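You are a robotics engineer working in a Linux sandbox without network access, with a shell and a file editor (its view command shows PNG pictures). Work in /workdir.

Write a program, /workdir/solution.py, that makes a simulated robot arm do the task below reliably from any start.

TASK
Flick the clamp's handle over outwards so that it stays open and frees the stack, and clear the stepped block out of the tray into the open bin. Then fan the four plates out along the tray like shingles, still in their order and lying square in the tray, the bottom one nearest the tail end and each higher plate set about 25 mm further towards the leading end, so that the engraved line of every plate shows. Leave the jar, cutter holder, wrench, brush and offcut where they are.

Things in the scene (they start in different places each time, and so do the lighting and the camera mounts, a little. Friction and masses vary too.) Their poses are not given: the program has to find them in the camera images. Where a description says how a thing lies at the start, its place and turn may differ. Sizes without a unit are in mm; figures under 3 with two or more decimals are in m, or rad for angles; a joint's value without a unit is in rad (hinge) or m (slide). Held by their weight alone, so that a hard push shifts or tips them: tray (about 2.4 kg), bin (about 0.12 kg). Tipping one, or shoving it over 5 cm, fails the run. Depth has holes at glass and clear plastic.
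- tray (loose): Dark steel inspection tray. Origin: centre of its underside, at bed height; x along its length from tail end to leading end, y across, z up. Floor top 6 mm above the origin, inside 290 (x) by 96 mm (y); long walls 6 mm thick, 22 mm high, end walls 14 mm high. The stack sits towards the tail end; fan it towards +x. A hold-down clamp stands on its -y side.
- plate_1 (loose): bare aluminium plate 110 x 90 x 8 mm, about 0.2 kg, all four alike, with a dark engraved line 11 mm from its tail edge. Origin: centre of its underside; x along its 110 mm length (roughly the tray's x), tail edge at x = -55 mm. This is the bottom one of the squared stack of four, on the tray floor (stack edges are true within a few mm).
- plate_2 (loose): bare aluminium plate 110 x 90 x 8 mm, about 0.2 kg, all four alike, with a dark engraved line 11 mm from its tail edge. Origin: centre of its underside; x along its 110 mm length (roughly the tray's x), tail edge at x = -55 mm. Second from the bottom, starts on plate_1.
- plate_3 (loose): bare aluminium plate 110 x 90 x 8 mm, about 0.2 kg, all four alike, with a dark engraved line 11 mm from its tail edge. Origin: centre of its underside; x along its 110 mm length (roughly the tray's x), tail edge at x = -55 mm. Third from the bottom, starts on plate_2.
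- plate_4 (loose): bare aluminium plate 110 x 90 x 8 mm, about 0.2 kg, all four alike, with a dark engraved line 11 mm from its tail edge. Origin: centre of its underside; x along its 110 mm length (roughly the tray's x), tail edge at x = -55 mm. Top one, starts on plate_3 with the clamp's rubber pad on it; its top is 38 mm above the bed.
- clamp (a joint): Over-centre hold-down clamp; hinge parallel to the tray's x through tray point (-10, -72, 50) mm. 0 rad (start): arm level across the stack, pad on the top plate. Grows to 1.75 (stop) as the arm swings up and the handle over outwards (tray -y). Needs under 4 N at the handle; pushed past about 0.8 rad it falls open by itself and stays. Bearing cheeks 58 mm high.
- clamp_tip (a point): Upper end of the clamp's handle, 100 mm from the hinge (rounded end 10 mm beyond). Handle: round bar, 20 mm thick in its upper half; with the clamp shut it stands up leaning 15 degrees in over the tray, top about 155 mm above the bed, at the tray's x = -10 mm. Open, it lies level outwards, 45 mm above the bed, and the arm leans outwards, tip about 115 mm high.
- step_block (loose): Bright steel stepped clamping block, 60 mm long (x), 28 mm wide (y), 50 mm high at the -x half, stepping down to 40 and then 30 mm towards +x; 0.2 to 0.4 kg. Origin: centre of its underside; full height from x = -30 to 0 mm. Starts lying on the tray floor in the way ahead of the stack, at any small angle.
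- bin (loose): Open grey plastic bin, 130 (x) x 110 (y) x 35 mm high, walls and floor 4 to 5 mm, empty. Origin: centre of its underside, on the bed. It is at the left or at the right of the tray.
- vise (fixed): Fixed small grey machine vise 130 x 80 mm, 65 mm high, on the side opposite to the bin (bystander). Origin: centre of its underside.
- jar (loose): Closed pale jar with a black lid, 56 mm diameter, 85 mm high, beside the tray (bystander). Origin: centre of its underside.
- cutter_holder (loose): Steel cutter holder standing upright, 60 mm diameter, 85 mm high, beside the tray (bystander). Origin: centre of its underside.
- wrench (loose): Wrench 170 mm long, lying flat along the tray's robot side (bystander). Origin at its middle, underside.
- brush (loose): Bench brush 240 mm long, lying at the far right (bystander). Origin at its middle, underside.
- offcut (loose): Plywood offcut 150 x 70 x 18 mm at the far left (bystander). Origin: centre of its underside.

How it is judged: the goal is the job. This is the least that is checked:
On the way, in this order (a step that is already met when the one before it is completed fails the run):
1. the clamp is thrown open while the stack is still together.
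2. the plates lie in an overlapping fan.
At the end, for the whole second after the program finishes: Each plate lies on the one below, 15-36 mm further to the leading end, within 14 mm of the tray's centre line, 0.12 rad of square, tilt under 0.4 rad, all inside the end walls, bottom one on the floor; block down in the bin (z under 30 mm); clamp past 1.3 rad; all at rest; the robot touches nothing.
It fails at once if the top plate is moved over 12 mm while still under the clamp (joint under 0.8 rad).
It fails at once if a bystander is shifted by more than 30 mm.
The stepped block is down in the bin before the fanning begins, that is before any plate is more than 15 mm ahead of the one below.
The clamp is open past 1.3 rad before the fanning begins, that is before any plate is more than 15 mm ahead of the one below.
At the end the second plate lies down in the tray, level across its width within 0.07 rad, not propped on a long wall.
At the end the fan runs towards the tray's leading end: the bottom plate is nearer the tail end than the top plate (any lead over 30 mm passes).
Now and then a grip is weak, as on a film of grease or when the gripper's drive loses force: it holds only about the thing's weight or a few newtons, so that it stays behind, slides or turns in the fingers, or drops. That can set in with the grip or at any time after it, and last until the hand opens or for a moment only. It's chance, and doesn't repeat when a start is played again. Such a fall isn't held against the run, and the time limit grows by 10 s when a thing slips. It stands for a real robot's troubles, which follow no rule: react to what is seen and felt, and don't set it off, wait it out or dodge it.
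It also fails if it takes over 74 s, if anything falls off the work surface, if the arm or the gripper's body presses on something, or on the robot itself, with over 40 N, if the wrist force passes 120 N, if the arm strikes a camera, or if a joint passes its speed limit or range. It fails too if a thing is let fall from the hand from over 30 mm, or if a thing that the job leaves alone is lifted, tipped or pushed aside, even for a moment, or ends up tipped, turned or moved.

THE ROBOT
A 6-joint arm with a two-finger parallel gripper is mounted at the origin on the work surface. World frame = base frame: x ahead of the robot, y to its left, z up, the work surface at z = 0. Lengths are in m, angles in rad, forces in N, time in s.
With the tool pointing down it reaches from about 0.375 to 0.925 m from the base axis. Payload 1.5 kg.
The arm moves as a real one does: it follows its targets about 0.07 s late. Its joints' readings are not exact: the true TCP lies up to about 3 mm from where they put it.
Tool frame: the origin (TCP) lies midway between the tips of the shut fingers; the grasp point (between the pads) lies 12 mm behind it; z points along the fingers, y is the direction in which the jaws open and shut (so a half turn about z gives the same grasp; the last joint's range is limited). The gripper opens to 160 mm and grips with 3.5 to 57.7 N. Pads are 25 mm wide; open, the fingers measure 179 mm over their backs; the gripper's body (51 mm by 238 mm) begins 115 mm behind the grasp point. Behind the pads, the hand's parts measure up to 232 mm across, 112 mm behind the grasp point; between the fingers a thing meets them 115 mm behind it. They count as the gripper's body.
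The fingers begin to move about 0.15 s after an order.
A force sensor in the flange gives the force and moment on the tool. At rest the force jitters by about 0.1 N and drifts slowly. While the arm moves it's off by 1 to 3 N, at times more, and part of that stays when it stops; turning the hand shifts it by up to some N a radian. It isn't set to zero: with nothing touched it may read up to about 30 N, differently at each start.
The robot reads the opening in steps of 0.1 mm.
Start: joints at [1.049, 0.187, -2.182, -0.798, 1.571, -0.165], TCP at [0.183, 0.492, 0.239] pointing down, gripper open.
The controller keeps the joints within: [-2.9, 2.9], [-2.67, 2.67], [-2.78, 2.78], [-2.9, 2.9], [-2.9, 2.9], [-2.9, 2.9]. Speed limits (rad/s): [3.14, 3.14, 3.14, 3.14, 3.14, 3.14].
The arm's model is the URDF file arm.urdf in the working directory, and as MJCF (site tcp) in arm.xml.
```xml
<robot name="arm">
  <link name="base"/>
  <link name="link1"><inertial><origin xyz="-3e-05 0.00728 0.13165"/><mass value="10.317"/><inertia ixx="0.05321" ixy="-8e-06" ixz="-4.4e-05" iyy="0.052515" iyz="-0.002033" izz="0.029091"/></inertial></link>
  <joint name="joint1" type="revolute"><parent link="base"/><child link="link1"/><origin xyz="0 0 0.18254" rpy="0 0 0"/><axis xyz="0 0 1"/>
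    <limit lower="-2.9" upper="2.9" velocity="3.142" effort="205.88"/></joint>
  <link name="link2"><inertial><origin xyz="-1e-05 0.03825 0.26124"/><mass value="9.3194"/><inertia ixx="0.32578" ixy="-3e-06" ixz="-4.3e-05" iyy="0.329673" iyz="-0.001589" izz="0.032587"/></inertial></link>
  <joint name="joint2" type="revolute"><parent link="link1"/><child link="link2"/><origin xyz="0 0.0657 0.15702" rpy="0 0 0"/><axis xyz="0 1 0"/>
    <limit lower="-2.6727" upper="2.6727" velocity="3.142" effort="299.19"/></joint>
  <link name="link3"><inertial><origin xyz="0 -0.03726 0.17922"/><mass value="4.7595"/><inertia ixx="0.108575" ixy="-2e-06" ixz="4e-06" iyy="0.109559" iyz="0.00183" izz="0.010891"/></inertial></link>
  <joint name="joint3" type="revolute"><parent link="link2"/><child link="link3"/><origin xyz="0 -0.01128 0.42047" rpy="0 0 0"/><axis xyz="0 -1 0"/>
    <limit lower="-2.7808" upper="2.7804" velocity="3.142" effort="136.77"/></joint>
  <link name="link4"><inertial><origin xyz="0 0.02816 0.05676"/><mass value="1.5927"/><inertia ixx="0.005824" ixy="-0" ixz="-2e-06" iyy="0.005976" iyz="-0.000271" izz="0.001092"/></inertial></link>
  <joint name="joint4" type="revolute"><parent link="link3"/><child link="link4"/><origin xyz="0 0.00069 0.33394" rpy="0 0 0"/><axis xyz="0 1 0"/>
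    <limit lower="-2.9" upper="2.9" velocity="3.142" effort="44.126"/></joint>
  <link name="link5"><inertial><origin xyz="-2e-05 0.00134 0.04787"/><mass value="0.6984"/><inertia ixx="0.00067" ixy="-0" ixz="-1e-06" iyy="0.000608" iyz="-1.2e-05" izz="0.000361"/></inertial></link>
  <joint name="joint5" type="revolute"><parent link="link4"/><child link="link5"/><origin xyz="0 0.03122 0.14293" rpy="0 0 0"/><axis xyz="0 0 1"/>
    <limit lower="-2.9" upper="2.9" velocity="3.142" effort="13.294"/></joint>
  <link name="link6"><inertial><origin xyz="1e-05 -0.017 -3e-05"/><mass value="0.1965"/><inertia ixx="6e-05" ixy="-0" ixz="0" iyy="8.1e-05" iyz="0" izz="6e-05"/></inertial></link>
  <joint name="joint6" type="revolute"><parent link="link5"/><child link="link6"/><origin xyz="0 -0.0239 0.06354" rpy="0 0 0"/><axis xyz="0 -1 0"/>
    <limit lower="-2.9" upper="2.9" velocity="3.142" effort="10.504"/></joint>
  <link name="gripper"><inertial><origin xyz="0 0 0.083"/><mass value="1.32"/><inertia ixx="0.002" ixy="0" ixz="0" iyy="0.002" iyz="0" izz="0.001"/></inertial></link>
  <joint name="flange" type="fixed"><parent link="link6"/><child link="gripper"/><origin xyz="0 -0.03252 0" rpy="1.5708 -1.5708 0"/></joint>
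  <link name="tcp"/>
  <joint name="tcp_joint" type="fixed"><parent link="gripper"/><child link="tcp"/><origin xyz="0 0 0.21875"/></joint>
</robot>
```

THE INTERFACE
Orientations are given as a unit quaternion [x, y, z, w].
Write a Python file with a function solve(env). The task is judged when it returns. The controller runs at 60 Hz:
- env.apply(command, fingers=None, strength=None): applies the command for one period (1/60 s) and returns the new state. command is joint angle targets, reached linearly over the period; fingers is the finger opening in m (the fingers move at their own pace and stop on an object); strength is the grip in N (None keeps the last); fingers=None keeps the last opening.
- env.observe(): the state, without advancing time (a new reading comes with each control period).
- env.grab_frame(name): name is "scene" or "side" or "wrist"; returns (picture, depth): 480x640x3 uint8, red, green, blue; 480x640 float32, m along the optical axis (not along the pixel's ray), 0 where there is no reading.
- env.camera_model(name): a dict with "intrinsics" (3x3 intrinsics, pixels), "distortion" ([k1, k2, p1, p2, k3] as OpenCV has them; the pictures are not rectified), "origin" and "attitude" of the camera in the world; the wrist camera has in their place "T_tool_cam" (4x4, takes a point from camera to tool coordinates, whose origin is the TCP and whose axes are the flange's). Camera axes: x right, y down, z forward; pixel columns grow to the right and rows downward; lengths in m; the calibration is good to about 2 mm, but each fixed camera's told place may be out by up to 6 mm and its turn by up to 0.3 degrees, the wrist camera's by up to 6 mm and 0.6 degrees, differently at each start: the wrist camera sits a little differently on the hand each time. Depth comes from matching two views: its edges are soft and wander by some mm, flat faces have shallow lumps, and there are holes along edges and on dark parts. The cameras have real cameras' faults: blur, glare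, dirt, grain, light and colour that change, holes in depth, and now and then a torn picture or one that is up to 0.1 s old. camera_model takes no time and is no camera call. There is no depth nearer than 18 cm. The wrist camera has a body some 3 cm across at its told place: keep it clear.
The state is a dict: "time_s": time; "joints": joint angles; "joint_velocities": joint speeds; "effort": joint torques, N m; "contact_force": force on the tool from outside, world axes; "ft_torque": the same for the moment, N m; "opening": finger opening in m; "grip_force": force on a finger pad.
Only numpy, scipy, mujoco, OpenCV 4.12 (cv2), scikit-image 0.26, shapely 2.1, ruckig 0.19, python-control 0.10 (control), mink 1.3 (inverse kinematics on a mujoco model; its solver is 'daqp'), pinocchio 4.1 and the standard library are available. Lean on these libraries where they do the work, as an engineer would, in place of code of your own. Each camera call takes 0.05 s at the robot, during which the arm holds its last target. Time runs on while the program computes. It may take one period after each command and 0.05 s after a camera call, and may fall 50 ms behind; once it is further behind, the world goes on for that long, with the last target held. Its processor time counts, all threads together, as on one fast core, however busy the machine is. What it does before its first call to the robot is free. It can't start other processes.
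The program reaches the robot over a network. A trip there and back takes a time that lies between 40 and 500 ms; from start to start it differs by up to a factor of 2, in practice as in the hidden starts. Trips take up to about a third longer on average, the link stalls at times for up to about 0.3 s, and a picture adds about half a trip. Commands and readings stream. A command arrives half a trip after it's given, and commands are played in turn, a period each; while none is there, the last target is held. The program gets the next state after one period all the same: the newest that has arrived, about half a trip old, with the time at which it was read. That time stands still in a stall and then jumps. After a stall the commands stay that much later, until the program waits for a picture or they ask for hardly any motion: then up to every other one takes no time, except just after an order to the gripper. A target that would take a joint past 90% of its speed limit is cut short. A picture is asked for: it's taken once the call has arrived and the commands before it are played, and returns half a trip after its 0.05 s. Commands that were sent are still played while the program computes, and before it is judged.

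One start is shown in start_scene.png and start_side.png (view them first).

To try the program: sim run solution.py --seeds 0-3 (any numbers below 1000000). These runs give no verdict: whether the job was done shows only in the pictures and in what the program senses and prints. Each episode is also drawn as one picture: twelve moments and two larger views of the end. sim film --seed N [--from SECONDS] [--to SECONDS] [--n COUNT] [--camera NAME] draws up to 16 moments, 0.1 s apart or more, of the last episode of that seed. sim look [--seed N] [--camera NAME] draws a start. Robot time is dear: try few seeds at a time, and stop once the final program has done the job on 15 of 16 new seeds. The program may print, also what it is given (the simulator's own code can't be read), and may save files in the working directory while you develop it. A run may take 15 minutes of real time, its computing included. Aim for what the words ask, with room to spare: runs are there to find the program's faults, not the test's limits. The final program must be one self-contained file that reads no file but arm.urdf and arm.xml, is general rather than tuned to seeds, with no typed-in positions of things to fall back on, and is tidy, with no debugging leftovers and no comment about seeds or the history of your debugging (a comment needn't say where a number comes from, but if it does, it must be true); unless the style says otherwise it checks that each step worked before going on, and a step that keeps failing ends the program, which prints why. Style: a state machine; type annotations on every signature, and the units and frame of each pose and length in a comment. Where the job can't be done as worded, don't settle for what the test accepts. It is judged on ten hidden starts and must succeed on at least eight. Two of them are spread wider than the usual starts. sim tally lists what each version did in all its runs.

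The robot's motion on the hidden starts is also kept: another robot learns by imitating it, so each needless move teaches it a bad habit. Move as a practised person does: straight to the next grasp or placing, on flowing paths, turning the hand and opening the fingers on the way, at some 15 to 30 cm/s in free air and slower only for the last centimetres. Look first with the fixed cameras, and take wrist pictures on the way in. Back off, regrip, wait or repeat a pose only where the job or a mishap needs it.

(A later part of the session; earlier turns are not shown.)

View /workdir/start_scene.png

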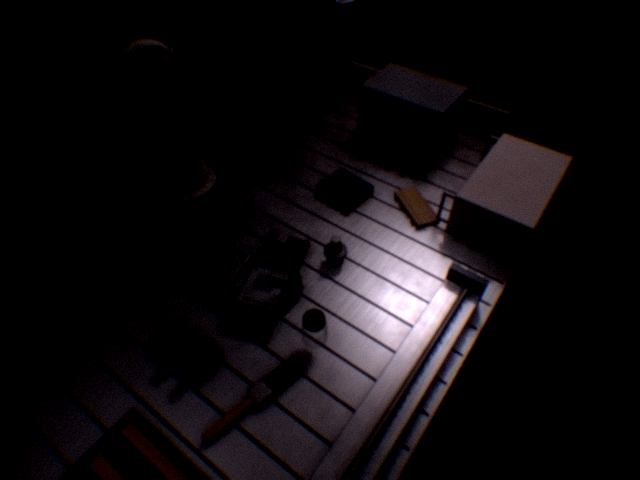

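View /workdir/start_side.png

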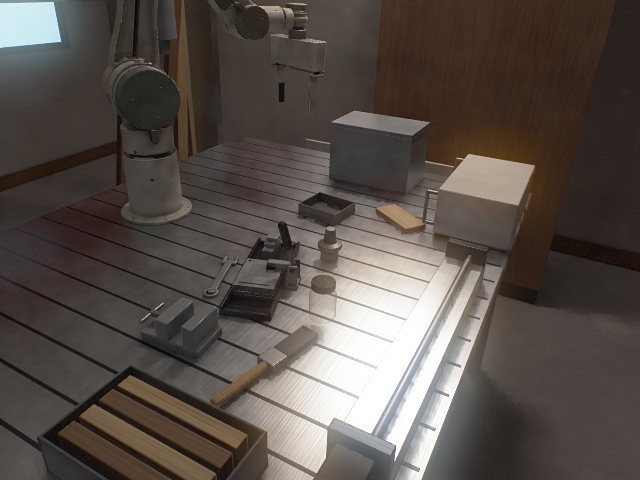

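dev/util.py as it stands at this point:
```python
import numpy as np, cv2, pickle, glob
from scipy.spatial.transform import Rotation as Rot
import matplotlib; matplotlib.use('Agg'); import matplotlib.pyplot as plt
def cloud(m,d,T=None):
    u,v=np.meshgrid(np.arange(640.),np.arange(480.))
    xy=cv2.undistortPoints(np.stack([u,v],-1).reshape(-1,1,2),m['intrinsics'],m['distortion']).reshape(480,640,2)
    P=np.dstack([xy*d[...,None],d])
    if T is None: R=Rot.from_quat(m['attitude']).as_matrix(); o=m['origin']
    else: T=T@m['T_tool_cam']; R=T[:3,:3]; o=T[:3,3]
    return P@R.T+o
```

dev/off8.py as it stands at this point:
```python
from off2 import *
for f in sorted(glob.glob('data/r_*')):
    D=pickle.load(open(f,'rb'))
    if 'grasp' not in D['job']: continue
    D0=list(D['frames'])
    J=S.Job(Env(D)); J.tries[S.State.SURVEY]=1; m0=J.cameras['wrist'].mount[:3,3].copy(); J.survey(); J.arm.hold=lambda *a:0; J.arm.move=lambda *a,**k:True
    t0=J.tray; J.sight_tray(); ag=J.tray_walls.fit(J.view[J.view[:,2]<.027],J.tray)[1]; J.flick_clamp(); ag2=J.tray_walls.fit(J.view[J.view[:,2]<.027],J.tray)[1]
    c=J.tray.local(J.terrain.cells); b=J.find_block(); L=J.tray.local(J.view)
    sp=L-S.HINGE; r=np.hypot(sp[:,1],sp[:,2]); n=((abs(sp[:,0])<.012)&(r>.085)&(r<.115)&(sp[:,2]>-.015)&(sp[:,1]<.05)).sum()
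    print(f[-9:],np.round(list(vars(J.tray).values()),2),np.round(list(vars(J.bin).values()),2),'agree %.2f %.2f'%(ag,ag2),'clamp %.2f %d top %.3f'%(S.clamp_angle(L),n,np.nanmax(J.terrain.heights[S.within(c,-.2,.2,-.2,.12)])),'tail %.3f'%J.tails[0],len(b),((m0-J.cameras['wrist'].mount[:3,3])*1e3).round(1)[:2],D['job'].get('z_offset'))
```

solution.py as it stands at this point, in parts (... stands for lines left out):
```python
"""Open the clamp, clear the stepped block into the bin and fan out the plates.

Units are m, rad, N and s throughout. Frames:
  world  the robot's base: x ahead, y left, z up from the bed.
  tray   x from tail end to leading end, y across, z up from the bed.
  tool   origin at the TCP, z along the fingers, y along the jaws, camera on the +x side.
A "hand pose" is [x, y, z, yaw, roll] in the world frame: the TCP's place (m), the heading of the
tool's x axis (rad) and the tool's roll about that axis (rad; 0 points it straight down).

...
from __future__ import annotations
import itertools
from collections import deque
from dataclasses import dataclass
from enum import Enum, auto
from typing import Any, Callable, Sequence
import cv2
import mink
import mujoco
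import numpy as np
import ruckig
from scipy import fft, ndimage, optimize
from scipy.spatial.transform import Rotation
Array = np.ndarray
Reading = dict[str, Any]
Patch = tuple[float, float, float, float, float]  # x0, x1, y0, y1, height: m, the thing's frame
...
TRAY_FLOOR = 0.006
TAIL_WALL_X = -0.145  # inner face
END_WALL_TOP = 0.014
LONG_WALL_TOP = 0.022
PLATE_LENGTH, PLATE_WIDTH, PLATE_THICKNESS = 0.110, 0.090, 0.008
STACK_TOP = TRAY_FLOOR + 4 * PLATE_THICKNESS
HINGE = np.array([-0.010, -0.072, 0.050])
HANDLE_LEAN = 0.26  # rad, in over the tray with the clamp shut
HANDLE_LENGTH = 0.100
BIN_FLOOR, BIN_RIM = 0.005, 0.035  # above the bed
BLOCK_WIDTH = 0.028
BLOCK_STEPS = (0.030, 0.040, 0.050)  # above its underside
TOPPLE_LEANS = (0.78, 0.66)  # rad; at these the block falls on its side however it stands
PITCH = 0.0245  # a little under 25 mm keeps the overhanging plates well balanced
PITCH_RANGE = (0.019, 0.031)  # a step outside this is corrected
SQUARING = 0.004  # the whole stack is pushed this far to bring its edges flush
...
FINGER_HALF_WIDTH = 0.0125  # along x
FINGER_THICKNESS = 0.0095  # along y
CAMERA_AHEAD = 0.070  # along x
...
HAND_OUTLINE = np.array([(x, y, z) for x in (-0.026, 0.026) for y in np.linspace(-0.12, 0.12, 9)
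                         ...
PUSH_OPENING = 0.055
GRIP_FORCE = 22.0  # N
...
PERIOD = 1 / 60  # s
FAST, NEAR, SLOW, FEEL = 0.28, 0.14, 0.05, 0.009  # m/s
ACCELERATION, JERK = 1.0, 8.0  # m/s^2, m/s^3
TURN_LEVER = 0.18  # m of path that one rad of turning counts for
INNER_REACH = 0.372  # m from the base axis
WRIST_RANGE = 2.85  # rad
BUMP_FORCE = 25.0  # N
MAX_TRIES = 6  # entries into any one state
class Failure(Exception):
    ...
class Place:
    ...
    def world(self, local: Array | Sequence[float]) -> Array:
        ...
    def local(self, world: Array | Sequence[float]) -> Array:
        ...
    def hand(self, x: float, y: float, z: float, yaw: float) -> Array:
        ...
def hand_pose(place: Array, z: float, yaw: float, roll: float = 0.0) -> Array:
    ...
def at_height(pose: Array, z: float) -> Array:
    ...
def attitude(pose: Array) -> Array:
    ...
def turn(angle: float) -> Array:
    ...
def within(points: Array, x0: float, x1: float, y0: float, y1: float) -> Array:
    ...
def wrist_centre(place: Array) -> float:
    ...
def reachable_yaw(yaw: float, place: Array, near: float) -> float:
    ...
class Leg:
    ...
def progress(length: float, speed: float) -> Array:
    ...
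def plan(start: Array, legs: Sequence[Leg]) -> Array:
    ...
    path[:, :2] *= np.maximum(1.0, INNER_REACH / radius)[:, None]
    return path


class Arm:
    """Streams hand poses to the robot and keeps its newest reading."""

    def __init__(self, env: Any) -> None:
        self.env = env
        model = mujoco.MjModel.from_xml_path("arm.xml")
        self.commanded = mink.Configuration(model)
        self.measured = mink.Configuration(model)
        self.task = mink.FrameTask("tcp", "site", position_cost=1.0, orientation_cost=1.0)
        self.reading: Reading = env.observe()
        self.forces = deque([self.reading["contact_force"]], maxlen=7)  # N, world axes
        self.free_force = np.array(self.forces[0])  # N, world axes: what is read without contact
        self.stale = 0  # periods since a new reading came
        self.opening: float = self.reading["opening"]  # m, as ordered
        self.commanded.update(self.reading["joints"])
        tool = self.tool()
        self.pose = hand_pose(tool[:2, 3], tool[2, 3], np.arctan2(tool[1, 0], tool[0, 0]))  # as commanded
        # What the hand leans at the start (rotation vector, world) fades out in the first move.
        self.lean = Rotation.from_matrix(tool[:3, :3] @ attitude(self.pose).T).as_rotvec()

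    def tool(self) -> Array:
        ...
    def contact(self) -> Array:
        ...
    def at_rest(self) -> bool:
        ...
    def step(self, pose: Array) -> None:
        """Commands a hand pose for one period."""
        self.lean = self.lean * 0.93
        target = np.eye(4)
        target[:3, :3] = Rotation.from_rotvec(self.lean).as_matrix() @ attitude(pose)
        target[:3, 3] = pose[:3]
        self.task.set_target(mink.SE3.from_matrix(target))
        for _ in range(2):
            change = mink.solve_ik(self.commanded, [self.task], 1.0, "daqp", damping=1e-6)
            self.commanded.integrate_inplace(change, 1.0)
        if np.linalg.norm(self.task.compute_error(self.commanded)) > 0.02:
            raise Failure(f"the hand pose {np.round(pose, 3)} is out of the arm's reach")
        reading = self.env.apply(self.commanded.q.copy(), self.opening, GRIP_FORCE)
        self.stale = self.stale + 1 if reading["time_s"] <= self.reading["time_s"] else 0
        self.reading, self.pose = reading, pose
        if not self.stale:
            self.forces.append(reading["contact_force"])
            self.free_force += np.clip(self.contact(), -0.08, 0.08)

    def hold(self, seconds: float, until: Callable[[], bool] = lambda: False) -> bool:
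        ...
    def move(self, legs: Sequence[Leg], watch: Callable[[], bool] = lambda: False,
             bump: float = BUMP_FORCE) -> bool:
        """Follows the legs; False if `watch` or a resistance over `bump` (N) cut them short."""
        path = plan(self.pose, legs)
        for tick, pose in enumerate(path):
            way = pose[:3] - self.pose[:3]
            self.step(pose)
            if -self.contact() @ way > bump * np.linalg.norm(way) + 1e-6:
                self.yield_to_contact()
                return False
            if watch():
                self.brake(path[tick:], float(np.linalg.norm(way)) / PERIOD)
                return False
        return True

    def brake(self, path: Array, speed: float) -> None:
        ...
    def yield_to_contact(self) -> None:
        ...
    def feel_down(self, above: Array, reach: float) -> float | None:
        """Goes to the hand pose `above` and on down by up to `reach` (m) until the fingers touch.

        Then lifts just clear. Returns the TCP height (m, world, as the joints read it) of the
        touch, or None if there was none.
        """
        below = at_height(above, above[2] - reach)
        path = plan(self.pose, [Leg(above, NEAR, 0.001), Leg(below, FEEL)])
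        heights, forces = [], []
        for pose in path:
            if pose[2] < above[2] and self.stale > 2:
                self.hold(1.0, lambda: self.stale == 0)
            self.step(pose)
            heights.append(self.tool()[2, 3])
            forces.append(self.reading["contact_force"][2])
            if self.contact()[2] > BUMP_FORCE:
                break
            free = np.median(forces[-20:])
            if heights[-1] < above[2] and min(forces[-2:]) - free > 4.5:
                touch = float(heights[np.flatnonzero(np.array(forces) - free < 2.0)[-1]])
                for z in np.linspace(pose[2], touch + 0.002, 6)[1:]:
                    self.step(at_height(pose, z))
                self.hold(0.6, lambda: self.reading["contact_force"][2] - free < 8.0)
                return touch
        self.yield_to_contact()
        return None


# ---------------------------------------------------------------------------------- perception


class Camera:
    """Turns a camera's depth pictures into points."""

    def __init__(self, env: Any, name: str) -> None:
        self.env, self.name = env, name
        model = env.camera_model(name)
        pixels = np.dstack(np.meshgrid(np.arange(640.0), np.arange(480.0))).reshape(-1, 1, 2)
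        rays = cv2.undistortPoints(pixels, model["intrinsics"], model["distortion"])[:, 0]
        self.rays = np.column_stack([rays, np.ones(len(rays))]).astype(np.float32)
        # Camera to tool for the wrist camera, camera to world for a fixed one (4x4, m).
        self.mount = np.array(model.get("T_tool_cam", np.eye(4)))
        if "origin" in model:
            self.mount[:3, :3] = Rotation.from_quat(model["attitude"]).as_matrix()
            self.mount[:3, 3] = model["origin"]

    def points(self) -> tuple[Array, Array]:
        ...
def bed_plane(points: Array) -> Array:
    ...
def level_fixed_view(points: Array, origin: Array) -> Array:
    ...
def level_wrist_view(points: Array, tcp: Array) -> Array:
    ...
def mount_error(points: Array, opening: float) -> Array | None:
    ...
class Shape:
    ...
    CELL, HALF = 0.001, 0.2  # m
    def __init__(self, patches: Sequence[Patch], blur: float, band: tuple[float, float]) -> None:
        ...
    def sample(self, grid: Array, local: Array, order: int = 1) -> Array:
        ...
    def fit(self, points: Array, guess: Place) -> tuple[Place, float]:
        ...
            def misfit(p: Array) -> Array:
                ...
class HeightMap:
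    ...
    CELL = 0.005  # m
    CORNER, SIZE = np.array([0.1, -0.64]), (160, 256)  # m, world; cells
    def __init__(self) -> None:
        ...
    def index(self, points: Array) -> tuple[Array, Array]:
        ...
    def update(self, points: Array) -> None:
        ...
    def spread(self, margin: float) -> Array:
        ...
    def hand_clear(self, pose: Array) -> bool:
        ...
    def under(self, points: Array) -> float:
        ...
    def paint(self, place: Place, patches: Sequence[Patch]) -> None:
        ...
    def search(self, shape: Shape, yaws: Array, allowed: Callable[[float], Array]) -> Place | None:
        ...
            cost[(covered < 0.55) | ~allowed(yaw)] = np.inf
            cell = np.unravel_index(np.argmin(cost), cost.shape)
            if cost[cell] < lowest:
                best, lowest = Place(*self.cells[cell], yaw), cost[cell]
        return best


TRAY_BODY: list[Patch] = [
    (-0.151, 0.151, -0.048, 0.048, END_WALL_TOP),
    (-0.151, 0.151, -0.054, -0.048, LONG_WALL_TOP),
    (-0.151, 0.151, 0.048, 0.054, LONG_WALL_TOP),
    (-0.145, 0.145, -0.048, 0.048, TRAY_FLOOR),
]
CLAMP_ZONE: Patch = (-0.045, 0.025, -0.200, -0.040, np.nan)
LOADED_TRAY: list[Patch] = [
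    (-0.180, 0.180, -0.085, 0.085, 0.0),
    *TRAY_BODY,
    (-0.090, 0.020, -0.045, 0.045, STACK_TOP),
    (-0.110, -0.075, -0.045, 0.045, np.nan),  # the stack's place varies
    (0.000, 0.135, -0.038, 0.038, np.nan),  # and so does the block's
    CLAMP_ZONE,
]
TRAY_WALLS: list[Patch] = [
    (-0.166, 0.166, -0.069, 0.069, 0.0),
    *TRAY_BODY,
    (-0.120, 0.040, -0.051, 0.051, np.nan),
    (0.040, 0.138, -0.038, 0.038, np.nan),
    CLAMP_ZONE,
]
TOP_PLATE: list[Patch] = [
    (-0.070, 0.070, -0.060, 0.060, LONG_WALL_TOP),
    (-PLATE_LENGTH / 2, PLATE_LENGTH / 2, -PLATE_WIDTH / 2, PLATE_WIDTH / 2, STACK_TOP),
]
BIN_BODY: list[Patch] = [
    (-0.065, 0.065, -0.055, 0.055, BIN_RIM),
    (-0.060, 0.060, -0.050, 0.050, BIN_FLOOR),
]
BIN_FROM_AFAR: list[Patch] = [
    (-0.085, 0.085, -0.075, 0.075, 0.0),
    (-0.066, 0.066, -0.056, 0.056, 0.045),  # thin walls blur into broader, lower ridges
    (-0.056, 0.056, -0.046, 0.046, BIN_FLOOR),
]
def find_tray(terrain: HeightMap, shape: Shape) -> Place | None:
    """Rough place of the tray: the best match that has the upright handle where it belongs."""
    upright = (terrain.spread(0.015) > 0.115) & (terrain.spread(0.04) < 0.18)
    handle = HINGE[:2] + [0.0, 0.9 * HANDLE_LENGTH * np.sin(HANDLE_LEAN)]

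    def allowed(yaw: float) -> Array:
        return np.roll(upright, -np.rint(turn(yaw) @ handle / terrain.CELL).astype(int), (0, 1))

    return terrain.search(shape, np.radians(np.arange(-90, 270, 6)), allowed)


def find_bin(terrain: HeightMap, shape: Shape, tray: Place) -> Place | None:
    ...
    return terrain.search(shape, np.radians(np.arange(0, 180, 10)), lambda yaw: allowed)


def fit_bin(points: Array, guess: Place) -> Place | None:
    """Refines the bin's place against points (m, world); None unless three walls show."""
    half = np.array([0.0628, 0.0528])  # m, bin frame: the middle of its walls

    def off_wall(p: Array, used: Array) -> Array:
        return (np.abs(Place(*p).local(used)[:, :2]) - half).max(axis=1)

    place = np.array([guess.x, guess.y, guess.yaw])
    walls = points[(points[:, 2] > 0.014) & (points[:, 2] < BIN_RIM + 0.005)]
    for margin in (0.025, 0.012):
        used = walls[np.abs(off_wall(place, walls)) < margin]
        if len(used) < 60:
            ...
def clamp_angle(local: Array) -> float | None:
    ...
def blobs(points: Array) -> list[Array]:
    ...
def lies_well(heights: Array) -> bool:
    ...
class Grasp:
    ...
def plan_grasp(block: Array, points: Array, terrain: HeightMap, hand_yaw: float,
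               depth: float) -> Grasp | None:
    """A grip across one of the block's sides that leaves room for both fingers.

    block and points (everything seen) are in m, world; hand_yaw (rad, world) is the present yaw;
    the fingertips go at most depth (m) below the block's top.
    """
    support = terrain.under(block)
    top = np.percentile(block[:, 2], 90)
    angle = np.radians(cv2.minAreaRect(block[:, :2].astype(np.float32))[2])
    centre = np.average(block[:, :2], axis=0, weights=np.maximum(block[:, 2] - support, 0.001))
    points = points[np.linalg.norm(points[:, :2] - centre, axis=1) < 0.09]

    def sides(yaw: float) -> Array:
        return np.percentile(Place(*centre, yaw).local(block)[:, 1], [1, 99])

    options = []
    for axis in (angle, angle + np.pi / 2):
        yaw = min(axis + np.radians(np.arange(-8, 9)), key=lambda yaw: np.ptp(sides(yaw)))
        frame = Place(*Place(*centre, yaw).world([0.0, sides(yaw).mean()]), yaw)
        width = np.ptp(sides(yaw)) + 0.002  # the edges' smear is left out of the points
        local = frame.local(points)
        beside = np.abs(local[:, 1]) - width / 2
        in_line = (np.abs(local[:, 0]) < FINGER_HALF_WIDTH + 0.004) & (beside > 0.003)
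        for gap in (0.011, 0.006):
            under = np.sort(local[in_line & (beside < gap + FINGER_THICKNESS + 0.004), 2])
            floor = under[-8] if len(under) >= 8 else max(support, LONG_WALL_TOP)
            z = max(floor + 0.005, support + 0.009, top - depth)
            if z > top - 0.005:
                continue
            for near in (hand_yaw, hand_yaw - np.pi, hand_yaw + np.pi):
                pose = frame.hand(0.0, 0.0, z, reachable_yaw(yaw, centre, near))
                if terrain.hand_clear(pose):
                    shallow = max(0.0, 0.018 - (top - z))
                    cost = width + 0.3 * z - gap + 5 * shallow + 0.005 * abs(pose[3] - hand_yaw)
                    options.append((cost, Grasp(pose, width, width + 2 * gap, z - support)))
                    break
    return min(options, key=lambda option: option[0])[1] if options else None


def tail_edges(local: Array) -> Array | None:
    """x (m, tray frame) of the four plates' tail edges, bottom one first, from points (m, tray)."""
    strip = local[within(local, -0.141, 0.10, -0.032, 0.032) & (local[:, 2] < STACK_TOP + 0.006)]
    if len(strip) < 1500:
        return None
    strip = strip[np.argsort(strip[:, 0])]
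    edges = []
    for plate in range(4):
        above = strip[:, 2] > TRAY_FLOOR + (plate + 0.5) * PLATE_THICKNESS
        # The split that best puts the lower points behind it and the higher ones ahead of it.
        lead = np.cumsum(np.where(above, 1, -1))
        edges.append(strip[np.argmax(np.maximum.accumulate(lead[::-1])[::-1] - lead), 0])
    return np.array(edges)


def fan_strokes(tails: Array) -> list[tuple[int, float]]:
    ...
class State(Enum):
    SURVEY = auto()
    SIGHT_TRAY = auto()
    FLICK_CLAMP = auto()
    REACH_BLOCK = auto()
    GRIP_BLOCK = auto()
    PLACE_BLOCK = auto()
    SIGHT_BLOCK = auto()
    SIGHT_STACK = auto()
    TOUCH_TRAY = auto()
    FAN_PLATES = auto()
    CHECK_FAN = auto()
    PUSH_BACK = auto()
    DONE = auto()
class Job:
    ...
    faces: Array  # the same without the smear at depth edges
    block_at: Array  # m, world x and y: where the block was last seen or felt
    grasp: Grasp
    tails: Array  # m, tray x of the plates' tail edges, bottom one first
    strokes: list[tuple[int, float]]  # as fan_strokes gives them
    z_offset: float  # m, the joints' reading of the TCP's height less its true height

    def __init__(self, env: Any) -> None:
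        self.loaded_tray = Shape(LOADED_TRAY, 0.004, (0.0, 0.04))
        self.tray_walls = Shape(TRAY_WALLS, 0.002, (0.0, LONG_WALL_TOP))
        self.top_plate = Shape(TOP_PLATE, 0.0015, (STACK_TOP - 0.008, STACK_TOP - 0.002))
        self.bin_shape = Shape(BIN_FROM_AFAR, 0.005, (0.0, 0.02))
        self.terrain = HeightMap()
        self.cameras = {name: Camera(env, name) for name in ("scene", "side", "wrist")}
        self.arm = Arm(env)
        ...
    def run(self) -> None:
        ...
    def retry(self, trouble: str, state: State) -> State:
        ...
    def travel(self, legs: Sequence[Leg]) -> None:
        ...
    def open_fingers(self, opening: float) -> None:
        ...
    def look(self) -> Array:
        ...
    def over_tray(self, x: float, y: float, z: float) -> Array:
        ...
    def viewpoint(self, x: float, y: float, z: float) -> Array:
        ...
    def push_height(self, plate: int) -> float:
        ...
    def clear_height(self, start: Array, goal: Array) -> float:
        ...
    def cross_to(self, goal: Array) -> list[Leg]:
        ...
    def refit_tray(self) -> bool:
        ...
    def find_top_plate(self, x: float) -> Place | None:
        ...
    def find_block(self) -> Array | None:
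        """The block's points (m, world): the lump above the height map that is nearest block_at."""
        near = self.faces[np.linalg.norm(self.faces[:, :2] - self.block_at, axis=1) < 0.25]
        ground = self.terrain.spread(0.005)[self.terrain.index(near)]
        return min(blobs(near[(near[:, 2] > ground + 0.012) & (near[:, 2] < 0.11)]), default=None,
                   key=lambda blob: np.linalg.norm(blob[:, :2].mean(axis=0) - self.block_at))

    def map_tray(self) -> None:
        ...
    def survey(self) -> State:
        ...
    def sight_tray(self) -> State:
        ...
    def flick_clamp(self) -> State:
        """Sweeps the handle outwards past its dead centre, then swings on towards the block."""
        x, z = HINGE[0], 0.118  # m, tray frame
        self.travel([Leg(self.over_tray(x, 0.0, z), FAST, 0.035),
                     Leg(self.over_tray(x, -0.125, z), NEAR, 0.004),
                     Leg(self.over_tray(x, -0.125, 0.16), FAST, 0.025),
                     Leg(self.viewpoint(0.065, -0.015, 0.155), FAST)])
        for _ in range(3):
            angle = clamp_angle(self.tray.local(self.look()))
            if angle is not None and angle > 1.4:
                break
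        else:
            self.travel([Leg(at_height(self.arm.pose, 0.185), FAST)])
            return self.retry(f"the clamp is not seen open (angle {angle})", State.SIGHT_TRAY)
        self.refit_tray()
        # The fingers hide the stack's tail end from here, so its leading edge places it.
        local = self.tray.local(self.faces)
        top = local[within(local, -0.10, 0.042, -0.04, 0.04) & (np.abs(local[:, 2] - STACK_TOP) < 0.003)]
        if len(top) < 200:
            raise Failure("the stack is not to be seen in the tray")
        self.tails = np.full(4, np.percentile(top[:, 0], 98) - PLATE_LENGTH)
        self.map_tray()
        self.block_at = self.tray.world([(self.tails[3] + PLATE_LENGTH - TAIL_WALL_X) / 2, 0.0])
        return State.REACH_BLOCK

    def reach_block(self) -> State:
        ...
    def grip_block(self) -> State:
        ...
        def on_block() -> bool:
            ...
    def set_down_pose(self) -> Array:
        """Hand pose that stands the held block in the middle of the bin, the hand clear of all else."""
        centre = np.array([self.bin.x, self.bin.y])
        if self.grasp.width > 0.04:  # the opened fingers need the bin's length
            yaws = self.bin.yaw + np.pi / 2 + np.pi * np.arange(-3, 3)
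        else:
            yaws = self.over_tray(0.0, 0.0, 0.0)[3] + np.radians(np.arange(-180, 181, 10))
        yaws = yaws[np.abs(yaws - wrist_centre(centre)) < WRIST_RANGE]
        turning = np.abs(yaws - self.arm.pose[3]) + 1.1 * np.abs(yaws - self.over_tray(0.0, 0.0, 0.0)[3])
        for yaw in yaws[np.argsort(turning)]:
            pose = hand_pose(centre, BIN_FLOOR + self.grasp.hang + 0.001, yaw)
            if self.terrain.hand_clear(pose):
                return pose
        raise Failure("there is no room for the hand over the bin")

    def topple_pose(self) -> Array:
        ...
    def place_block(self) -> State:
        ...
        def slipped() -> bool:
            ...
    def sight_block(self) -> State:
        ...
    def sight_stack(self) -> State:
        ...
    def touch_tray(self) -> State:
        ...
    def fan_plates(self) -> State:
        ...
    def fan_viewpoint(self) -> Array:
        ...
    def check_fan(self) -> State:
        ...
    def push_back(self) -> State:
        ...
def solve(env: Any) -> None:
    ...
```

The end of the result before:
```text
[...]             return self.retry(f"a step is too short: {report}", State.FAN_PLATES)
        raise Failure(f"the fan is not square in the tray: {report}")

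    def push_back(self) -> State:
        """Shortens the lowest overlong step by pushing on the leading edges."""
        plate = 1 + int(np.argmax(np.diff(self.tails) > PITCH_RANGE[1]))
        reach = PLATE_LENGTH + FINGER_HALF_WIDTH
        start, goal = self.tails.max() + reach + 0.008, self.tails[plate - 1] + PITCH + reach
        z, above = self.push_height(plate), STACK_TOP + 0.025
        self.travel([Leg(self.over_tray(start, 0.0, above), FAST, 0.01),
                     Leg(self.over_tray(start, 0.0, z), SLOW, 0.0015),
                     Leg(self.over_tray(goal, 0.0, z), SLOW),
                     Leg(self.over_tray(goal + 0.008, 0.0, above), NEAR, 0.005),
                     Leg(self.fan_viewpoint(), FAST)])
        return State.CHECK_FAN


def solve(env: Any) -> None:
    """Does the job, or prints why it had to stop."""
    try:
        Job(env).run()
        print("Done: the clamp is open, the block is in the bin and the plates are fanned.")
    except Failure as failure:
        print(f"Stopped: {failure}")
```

```bash
cd /workdir/dev; cat > t2.py <<'E'
from util import *
import mujoco,mink
m=mujoco.MjModel.from_xml_path('../arm.xml'); c=mink.Configuration(m)
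def fk(q): c.update(q); return c.get_transform_frame_to_world('tcp','site').as_matrix()
for f in sorted(glob.glob('../data/r_*')):
    D=pickle.load(open(f,'rb')); L=D['log']; z=np.array([fk(l[2]['joints'])[2,3] for l in L]); F=np.array([l[2]['contact_force'][2] for l in L])
    i=np.flatnonzero(z<.008)
    if not len(i): continue
    i=i[0]; F=F-np.median(F[i-10:i]); j=i+np.argmax(F[i:i+80]>4)
    print(f[-9:],[(round(L[k][2]['time_s']-L[j][2]['time_s'],2),round(float(z[k]*1e3),2),round(float(F[k]))) for k in (j-2,j-1,j,j+1,j+3,j+6)])
E
python t2.py; cd ..; grep -n "^def \|^class \|    def " solution.py | awk '{print $1,$2,$3}' | cut -d'(' -f1 | tr '\n' ' '
```

```text
95079.pkl [(-0.03, 5.48, 0), (-0.02, 5.39, 4), (0.0, 5.37, 11), (0.02, 5.39, 11), (0.06, 5.4, 16), (0.12, 5.46, 19)]
95127.pkl [(-0.04, 5.95, 0), (-0.02, 5.77, 0), (0.0, 5.6, 7), (0.02, 5.61, 7), (0.04, 5.59, 11), (0.1, 5.57, 19)]
95820.pkl [(-0.03, 5.99, 0), (-0.02, 5.76, 0), (0.0, 5.63, 8), (0.02, 5.64, 9), (0.05, 5.61, 15), (0.1, 5.63, 21)]
95969.pkl [(-0.03, 5.68, 0), (-0.02, 5.52, 2), (0.0, 5.48, 8), (0.0, 5.48, 8), (0.05, 5.47, 15), (0.1, 5.46, 21)]
96287.pkl [(-0.02, 5.68, 0), (-0.01, 5.61, 2), (0.0, 5.59, 7), (0.03, 5.6, 8), (0.06, 5.57, 14), (0.12, 5.57, 21)]
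96304.pkl [(-0.02, 5.52, 0), (-0.02, 5.44, 0), (0.0, 5.37, 9), (0.03, 5.39, 7), (0.06, 5.34, 16), (0.1, 5.36, 18)]
96408.pkl [(-0.04, 9.03, -1), (-0.03, 8.37, -1), (0.0, 7.93, -1), (0.02, 7.96, -1), (0.04, 8.39, 0), (0.09, 9.61, 1)]
97264.pkl [(-0.03, 5.77, 0), (-0.02, 5.68, 0), (0.0, 5.51, 7), (0.02, 5.53, 7), (0.05, 5.5, 13), (0.1, 5.49, 19)]
97507.pkl [(-0.03, 5.53, 0), (-0.03, 5.44, 0), (0.0, 5.35, 9), (0.02, 5.37, 7), (0.05, 5.34, 12), (0.09, 5.38, 12)]
97584.pkl [(-0.03, 5.78, 0), (-0.02, 5.56, 0), (0.0, 5.36, 4), (0.02, 5.33, 12), (0.05, 5.34, 14), (0.1, 5.33, 21)]
98070.pkl [(-0.18, 6.87, 0), (-0.18, 6.87, 0), (0.0, 5.42, 7), (0.02, 5.38, 14), (0.06, 5.4, 15), (0.1, 5.43, 17)]
98984.pkl [(-0.03, 5.7, 2), (-0.02, 5.53, 1), (0.0, 5.42, 8), (0.02, 5.42, 10), (0.05, 5.4, 13), (0.1, 5.39, 18)]
74:class Failure 82:class Place:  89: def world 95: def local 101: def hand 106:def hand_pose 111:def at_height 116:def attitude 121:def turn 126:def within 132:def wrist_centre 138:def reachable_yaw 149:class Leg:  157:def progress 170:def plan 188:class Arm:  191: def __init__ 208: def tool 213: def contact 217: def at_rest 222: def step 241: def hold 249: def move 264: def brake 270: def yield_to_contact 277: def feel_down 308:class Camera:  311: def __init__ 323: def points 336:def bed_plane 350:def level_fixed_view 357:def level_wrist_view 366:def mount_error 380:class Shape:  385: def __init__ 398: def sample 403: def fit 415: def misfit 424:class HeightMap:  430: def __init__ 434: def index 439: def update 445: def spread 449: def hand_clear 454: def under 458: def paint 464: def search 530:def find_tray 535: def allowed 541:def find_bin 549:def fit_bin 553: def off_wall 570:def clamp_angle 581:def blobs 595:def lies_well 603:class Grasp:  612:def plan_grasp 625: def sides 652:def tail_edges 667:def fan_strokes 681:class State 697:class Job:  710: def __init__ 724: def run 735: def retry 743: def travel 748: def open_fingers 754: def look 767: def over_tray 772: def viewpoint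 778: def push_height 782: def clear_height 787: def cross_to 801: def refit_tray 808: def find_top_plate 819: def find_block 826: def map_tray 836: def survey 864: def sight_tray 875: def flick_clamp 900: def reach_block 916: def grip_block 920: def on_block 932: def set_down_pose 947: def topple_pose 965: def place_block 971: def slipped 1000: def sight_block 1027: def sight_stack 1039: def touch_tray 1055: def fan_plates 1071: def fan_viewpoint 1075: def check_fan 1099: def push_back 1113:def solve
```

```bash
cd /workdir; python - <<'E'
s=open('solution.py').read()
def rep(a,b):
    global s
    assert s.count(a)==1,(s.count(a),a)
    s=s.replace(a,b)
def between(a,b,new):
    global s
    i=s.index(a); j=s.index(b,i); s=s[:i]+new+s[j:]
between('        heights, forces = [], []','        self.yield_to_contact()\n        return None','''        lifts = []  # N, the force readings along world z
        for pose in path:
            if pose[2] < above[2] and self.stale > 2:  # no feeling on while the link stalls
                self.hold(1.0, lambda: self.stale == 0)
            self.step(pose)
            lifts.append(self.reading["contact_force"][2])
            height, free = float(self.tool()[2, 3]), np.median(lifts[-20:])
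            if height < above[2] and min(lifts[-2:]) - free > 4.5:
                for z in np.linspace(pose[2], height + 0.002, 6)[1:]:
                    self.step(at_height(pose, z))
                self.hold(0.6, lambda: self.reading["contact_force"][2] - free < 8.0)
                return height
            if self.contact()[2] > BUMP_FORCE:
                break
''')
between('            z = max(floor + 0.005','    return min(options','''            lowest = max(floor + 0.005, support + 0.009, top - depth)
            # Where the hand's body lacks room, a shallower grip or a half turn may do.
            for z, half_turns in itertools.product(np.arange(lowest, top - 0.005, 0.01), (0, -1, 1)):
                near = hand_yaw + half_turns * np.pi
                pose = frame.hand(0.0, 0.0, z, reachable_yaw(yaw, centre, near))
                if terrain.hand_clear(pose):
                    shallow = max(0.0, 0.018 - (top - z))
                    cost = width + 0.3 * z - gap + 5 * shallow + 0.005 * abs(pose[3] - hand_yaw)
                    options.append((cost, Grasp(pose, width, width + 2 * gap, z - support)))
                    break
''')
between('        for _ in range(3):\n            angle','        self.map_tray()','''        for _ in range(3):
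            angle = clamp_angle(self.tray.local(self.look()))
            if angle is not None and angle > 1.4:
                break
        else:
            if angle is None or angle > 0.8:
                raise Failure(f"the clamp is seen neither open nor shut (angle {angle})")
            self.travel([Leg(at_height(self.arm.pose, 0.185), FAST)])
            return self.retry("the clamp is still shut", State.SIGHT_TRAY)
        self.refit_tray()
        # The fingers hide the stack's tail end from here, so its leading edge places it.
        lead = leading_edge(self.tray.local(self.faces))
        if lead is None:
            raise Failure("the stack is not to be seen in the tray")
        self.tails = np.full(4, lead - PLATE_LENGTH)
''')
rep('[(self.tails[3] + PLATE_LENGTH - TAIL_WALL_X) / 2, 0.0]','[(lead - TAIL_WALL_X) / 2, 0.0]')
rep('def tail_edges(','''def leading_edge(local: Array) -> float | None:
    """x (m, tray frame) of the squared stack's leading edge, from points (m, tray frame)."""
    on_top = within(local, -0.06, 0.08, -0.04, 0.04) & (np.abs(local[:, 2] - STACK_TOP) < 0.003)
    x = np.sort(local[on_top, 0])
    # A step of the block is about as high, but lies beyond a gap.
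    run = max(np.split(x, np.flatnonzero(np.diff(x) > 0.003) + 1), key=len)
    return float(np.percentile(run, 98)) if len(run) > 200 else None


def tail_edges(''')
between('        return min(blobs(near','    def map_tray','''        lumps = [lump for lump in blobs(near[near[:, 2] > ground + 0.012])
                 if np.percentile(lump[:, 2], 90) - self.terrain.under(lump) < 0.075]
        return min(lumps, default=None,
                   key=lambda lump: np.linalg.norm(lump[:, :2].mean(axis=0) - self.block_at))

''')
rep('''        self.pose = hand_pose(tool[:2, 3], tool[2, 3], np.arctan2(tool[1, 0], tool[0, 0]))  # as commanded
''','''        # The hand pose last commanded.
        self.pose = hand_pose(tool[:2, 3], tool[2, 3], np.arctan2(tool[1, 0], tool[0, 0]))
''')
rep('''        turning = np.abs(yaws - self.arm.pose[3]) + 1.1 * np.abs(yaws - self.over_tray(0.0, 0.0, 0.0)[3])
''','''        turning = np.abs(yaws - self.arm.pose[3]) + 1.1 * np.abs(yaws - next_yaw)
''')
rep('yaws = self.over_tray(0.0, 0.0, 0.0)[3] + np','yaws = next_yaw + np')
rep('''        if self.grasp.width > 0.04:''','''        next_yaw = self.over_tray(0.0, 0.0, 0.0)[3]
        if self.grasp.width > 0.04:''')
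rep('''    def __init__(self, env: Any, name: str) -> None:
''','''    def __init__(self, env: Any, name: str) -> None:
''')
rep('''    def sides(yaw: float) -> Array:
''','''    def sides(yaw: float) -> Array:
        """The block's two sides (m from its centre) across a heading (rad, world)."""
''')
rep('''    def off_wall(p: Array, used: Array) -> Array:
''','''    def off_wall(p: Array, used: Array) -> Array:
        """How far (m) points lie outside the walls of a bin at p = x, y, yaw (m, rad, world)."""
''')
rep('''    handle = HINGE[:2] + [0.0, 0.9 * HANDLE_LENGTH * np.sin(HANDLE_LEAN)]
''','''    handle = HINGE[:2] + [0.0, 0.9 * HANDLE_LENGTH * np.sin(HANDLE_LEAN)]  # m, tray frame
''')
rep('''TRAY_BODY: list[Patch] = [''','''# Top views, in m in each thing's own frame.
TRAY_BODY: list[Patch] = [''')
rep('''    def __init__(self, env: Any) -> None:
        self.env = env
        model''','''    def __init__(self, env: Any) -> None:
        self.env = env
        model''')
rep('''class Arm:
''','''class Arm:
''')
rep('''Units are m, rad, N and s throughout. Frames:''','''Units are m, rad, N and s throughout, bare numbers included. Frames:''')
rep('''            self.forces.append(reading["contact_force"])
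''','''            self.forces.append(reading["contact_force"])
''')
open('solution.py','w').write(s)
E
cd dev; export OMP_NUM_THREADS=1 OPENBLAS_NUM_THREADS=1; python off8.py | cut -c1-140; cd ..; sim run solution.py --seeds 100-107
```

```text
95079.pkl [0.55 0.08 1.37] [0.36 0.24 2.88] agree 0.93 0.94 clamp 1.66 325 top 0.125 tail -0.094 1297 [-1.   0.4] -0.000520660608344126
95127.pkl [ 0.44 -0.1   1.2 ] [ 0.35 -0.38  2.89] agree 0.91 0.92 clamp 1.66 302 top 0.125 tail -0.098 1260 [-5.4  3.8] -0.00022639059066744
95654.pkl [ 0.56 -0.07  1.19] [ 0.44 -0.33  3.02] agree 0.92 0.94 clamp 1.67 311 top 0.125 tail -0.084 1314 [-4.   3.3] -0.00051216549353878
95820.pkl [ 0.41 -0.07  1.49] [0.36 0.29 3.07] agree 0.91 0.94 clamp 1.66 335 top 0.125 tail -0.084 1318 [-1.4  3.4] -0.0002406772069323774
95933.pkl [ 0.46 -0.07  1.97] [0.31 0.37 2.81] agree 0.92 0.93 clamp 1.66 325 top 0.125 tail -0.097 1237 [-3.3 -2.4] -0.0006454169412397504
95969.pkl [0.51 0.03 1.3 ] [ 0.36 -0.24  0.1 ] agree 0.93 0.92 clamp 1.66 303 top 0.125 tail -0.093 1230 [-4.  -2.2] -0.00047878440726344985
96287.pkl [0.47 0.09 1.41] [ 0.36 -0.31  0.18] agree 0.89 0.91 clamp 1.66 320 top 0.125 tail -0.101 1258 [3.5 3.1] -0.0003241331441919352
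96304.pkl [0.55 0.15 1.32] [0.33 0.3  0.1 ] agree 0.93 0.93 clamp 1.66 333 top 0.144 tail -0.096 1323 [1.6 1. ] -0.0005639967760478707
96408.pkl [ 0.6  -0.01  1.82] [0.45 0.38 2.95] agree 0.92 0.92 clamp 1.66 347 top 0.125 tail -0.089 1293 [-0.3  4.2] -0.0007662652143764718
97264.pkl [0.5  0.12 1.25] [0.41 0.37 2.94] agree 0.91 0.93 clamp 1.66 325 top 0.125 tail -0.088 1348 [1.1 2. ] -0.0003181796612035052
97507.pkl [ 0.51 -0.1   1.66] [0.44 0.32 2.94] agree 0.93 0.94 clamp 1.66 318 top 0.125 tail -0.100 1362 [-0.4  1.8] -0.0005575344165572264
97584.pkl [ 0.56 -0.04  1.25] [ 0.48  0.34 -0.04] agree 0.94 0.92 clamp 1.66 317 top 0.125 tail -0.088 1260 [-4.9  2.7] -0.00044494074570602
98070.pkl [ 0.52 -0.08  1.39] [0.46 0.28 0.4 ] agree 0.92 0.92 clamp 1.66 337 top 0.125 tail -0.100 1350 [-0.6  5. ] 0.0008665814604323138
98984.pkl [ 0.49 -0.04  1.83] [ 0.48 -0.42  2.78] agree 0.93 0.93 clamp 1.66 310 top 0.125 tail -0.086 1342 [-2.  -0.1] -0.00047002537537118
seed 100: ran (23.16 s, 0.59 s of it while the program computed)
  peaks (forces smoothed over 0.04 s; joint_speed as a share of its limit): {'wrist_N': 21.28, 'joint_speed': 0.56}
  printed:
      0.0 s  SURVEY
      0.0 s  SIGHT_TRAY
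      3.4 s  FLICK_CLAMP
      6.2 s  REACH_BLOCK
      8.3 s  GRIP_BLOCK
      8.7 s  PLACE_BLOCK
     12.8 s  SIGHT_BLOCK
     14.0 s  SIGHT_STACK
     15.7 s  TOUCH_TRAY
     17.4 s  FAN_PLATES
     21.4 s  CHECK_FAN
             steps [25.2 24.2 24.1] mm, top plate 1.2 mm aside and 0.004 rad askew
    Done: the clamp is open, the block is in the bin and the plates are fanned.
seed 101: ran (21.4 s, 0.25 s of it while the program computed)
  peaks (forces smoothed over 0.04 s; joint_speed as a share of its limit): {'wrist_N': 19.67, 'joint_speed': 0.37}
  printed:
      0.0 s  SURVEY
      0.0 s  SIGHT_TRAY
      2.8 s  FLICK_CLAMP
      5.6 s  REACH_BLOCK
      7.1 s  GRIP_BLOCK
      7.5 s  PLACE_BLOCK
     11.1 s  SIGHT_BLOCK
     12.5 s  SIGHT_STACK
     14.2 s  TOUCH_TRAY
     15.8 s  FAN_PLATES
     19.8 s  CHECK_FAN
             steps [24.  25.1 23.9] mm, top plate 3.8 mm aside and -0.001 rad askew
    Done: the clamp is open, the block is in the bin and the plates are fanned.
seed 102: ran (21.96 s, 0.39 s of it while the program computed)
  peaks (forces smoothed over 0.04 s; joint_speed as a share of its limit): {'wrist_N': 21.82, 'joint_speed': 0.62}
  printed:
      0.0 s  SURVEY
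      0.0 s  SIGHT_TRAY
      3.0 s  FLICK_CLAMP
      5.9 s  REACH_BLOCK
      7.8 s  GRIP_BLOCK
      8.4 s  PLACE_BLOCK
     11.3 s  SIGHT_BLOCK
     12.7 s  SIGHT_STACK
     14.6 s  TOUCH_TRAY
     16.3 s  FAN_PLATES
     20.2 s  CHECK_FAN
             steps [25.2 24.2 24.1] mm, top plate 2.0 mm aside and 0.009 rad askew
    Done: the clamp is open, the block is in the bin and the plates are fanned.
seed 103: ran (23.87 s, 0.69 s of it while the program computed)
  peaks (forces smoothed over 0.04 s; joint_speed as a share of its limit): {'wrist_N': 18.71, 'joint_speed': 0.68}
  printed:
      0.0 s  SURVEY
      0.0 s  SIGHT_TRAY
      3.9 s  FLICK_CLAMP
      6.9 s  REACH_BLOCK
      8.5 s  GRIP_BLOCK
      8.9 s  PLACE_BLOCK
     12.3 s  SIGHT_BLOCK
     13.5 s  SIGHT_STACK
     16.4 s  TOUCH_TRAY
     18.1 s  FAN_PLATES
     22.1 s  CHECK_FAN
             steps [25.4 25.4 24.3] mm, top plate -1.8 mm aside and -0.000 rad askew
    Done: the clamp is open, the block is in the bin and the plates are fanned.
seed 104: ran (22.07 s, 0.51 s of it while the program computed)
  peaks (forces smoothed over 0.04 s; joint_speed as a share of its limit): {'wrist_N': 17.31, 'joint_speed': 0.3}
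  printed:
      0.0 s  SURVEY
      0.0 s  SIGHT_TRAY
      3.7 s  FLICK_CLAMP
      6.5 s  REACH_BLOCK
      8.0 s  GRIP_BLOCK
      8.4 s  PLACE_BLOCK
     11.8 s  SIGHT_BLOCK
     13.0 s  SIGHT_STACK
     14.6 s  TOUCH_TRAY
     16.5 s  FAN_PLATES
     20.5 s  CHECK_FAN
             steps [24.2 24.3 25. ] mm, top plate 3.0 mm aside and 0.010 rad askew
    Done: the clamp is open, the block is in the bin and the plates are fanned.
seed 105: ran (21.77 s, 0.49 s of it while the program computed)
  peaks (forces smoothed over 0.04 s; joint_speed as a share of its limit): {'wrist_N': 18.04, 'joint_speed': 0.34}
  printed:
      0.0 s  SURVEY
      0.0 s  SIGHT_TRAY
      2.8 s  FLICK_CLAMP
      5.5 s  REACH_BLOCK
      7.0 s  GRIP_BLOCK
      7.4 s  PLACE_BLOCK
     11.0 s  SIGHT_BLOCK
     12.4 s  SIGHT_STACK
     14.5 s  TOUCH_TRAY
     16.2 s  FAN_PLATES
     20.2 s  CHECK_FAN
             steps [25.1 25.  23.9] mm, top plate 2.6 mm aside and 0.006 rad askew
    Done: the clamp is open, the block is in the bin and the plates are fanned.
seed 106: ran (21.78 s, 0.35 s of it while the program computed)
  peaks (forces smoothed over 0.04 s; joint_speed as a share of its limit): {'wrist_N': 13.42, 'joint_speed': 0.41}
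  printed:
      0.0 s  SURVEY
      0.0 s  SIGHT_TRAY
      3.4 s  FLICK_CLAMP
      6.3 s  REACH_BLOCK
      8.0 s  GRIP_BLOCK
      8.3 s  PLACE_BLOCK
     11.0 s  SIGHT_BLOCK
     12.2 s  SIGHT_STACK
     14.5 s  TOUCH_TRAY
     16.1 s  FAN_PLATES
     20.0 s  CHECK_FAN
             steps [24.9 24.9 23.8] mm, top plate 1.0 mm aside and 0.002 rad askew
    Done: the clamp is open, the block is in the bin and the plates are fanned.
seed 107: ran (21.33 s, 0.51 s of it while the program computed)
  peaks (forces smoothed over 0.04 s; joint_speed as a share of its limit): {'wrist_N': 16.23, 'joint_speed': 0.32}
  printed:
      0.1 s  SURVEY
      0.1 s  SIGHT_TRAY
      3.0 s  FLICK_CLAMP
      5.9 s  REACH_BLOCK
      7.5 s  GRIP_BLOCK
      7.8 s  PLACE_BLOCK
     11.2 s  SIGHT_BLOCK
     12.4 s  SIGHT_STACK
     14.1 s  TOUCH_TRAY
     15.8 s  FAN_PLATES
     19.7 s  CHECK_FAN
             steps [24.2 25.2 24.1] mm, top plate -0.7 mm aside and 0.013 rad askew
    Done: the clamp is open, the block is in the bin and the plates are fanned.
seed 100 drawn, picture: /workdir/pics/film_39_100.png
seed 101 drawn, picture: /workdir/pics/film_39_101.png
seed 102 drawn, picture: /workdir/pics/film_39_102.png
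seed 103 drawn, picture: /workdir/pics/film_39_103.png
seed 104 drawn, picture: /workdir/pics/film_39_104.png
seed 105 drawn, picture: /workdir/pics/film_39_105.png
seed 106 drawn, picture: /workdir/pics/film_39_106.png
seed 107 drawn, picture: /workdir/pics/film_39_107.png
8 run
```

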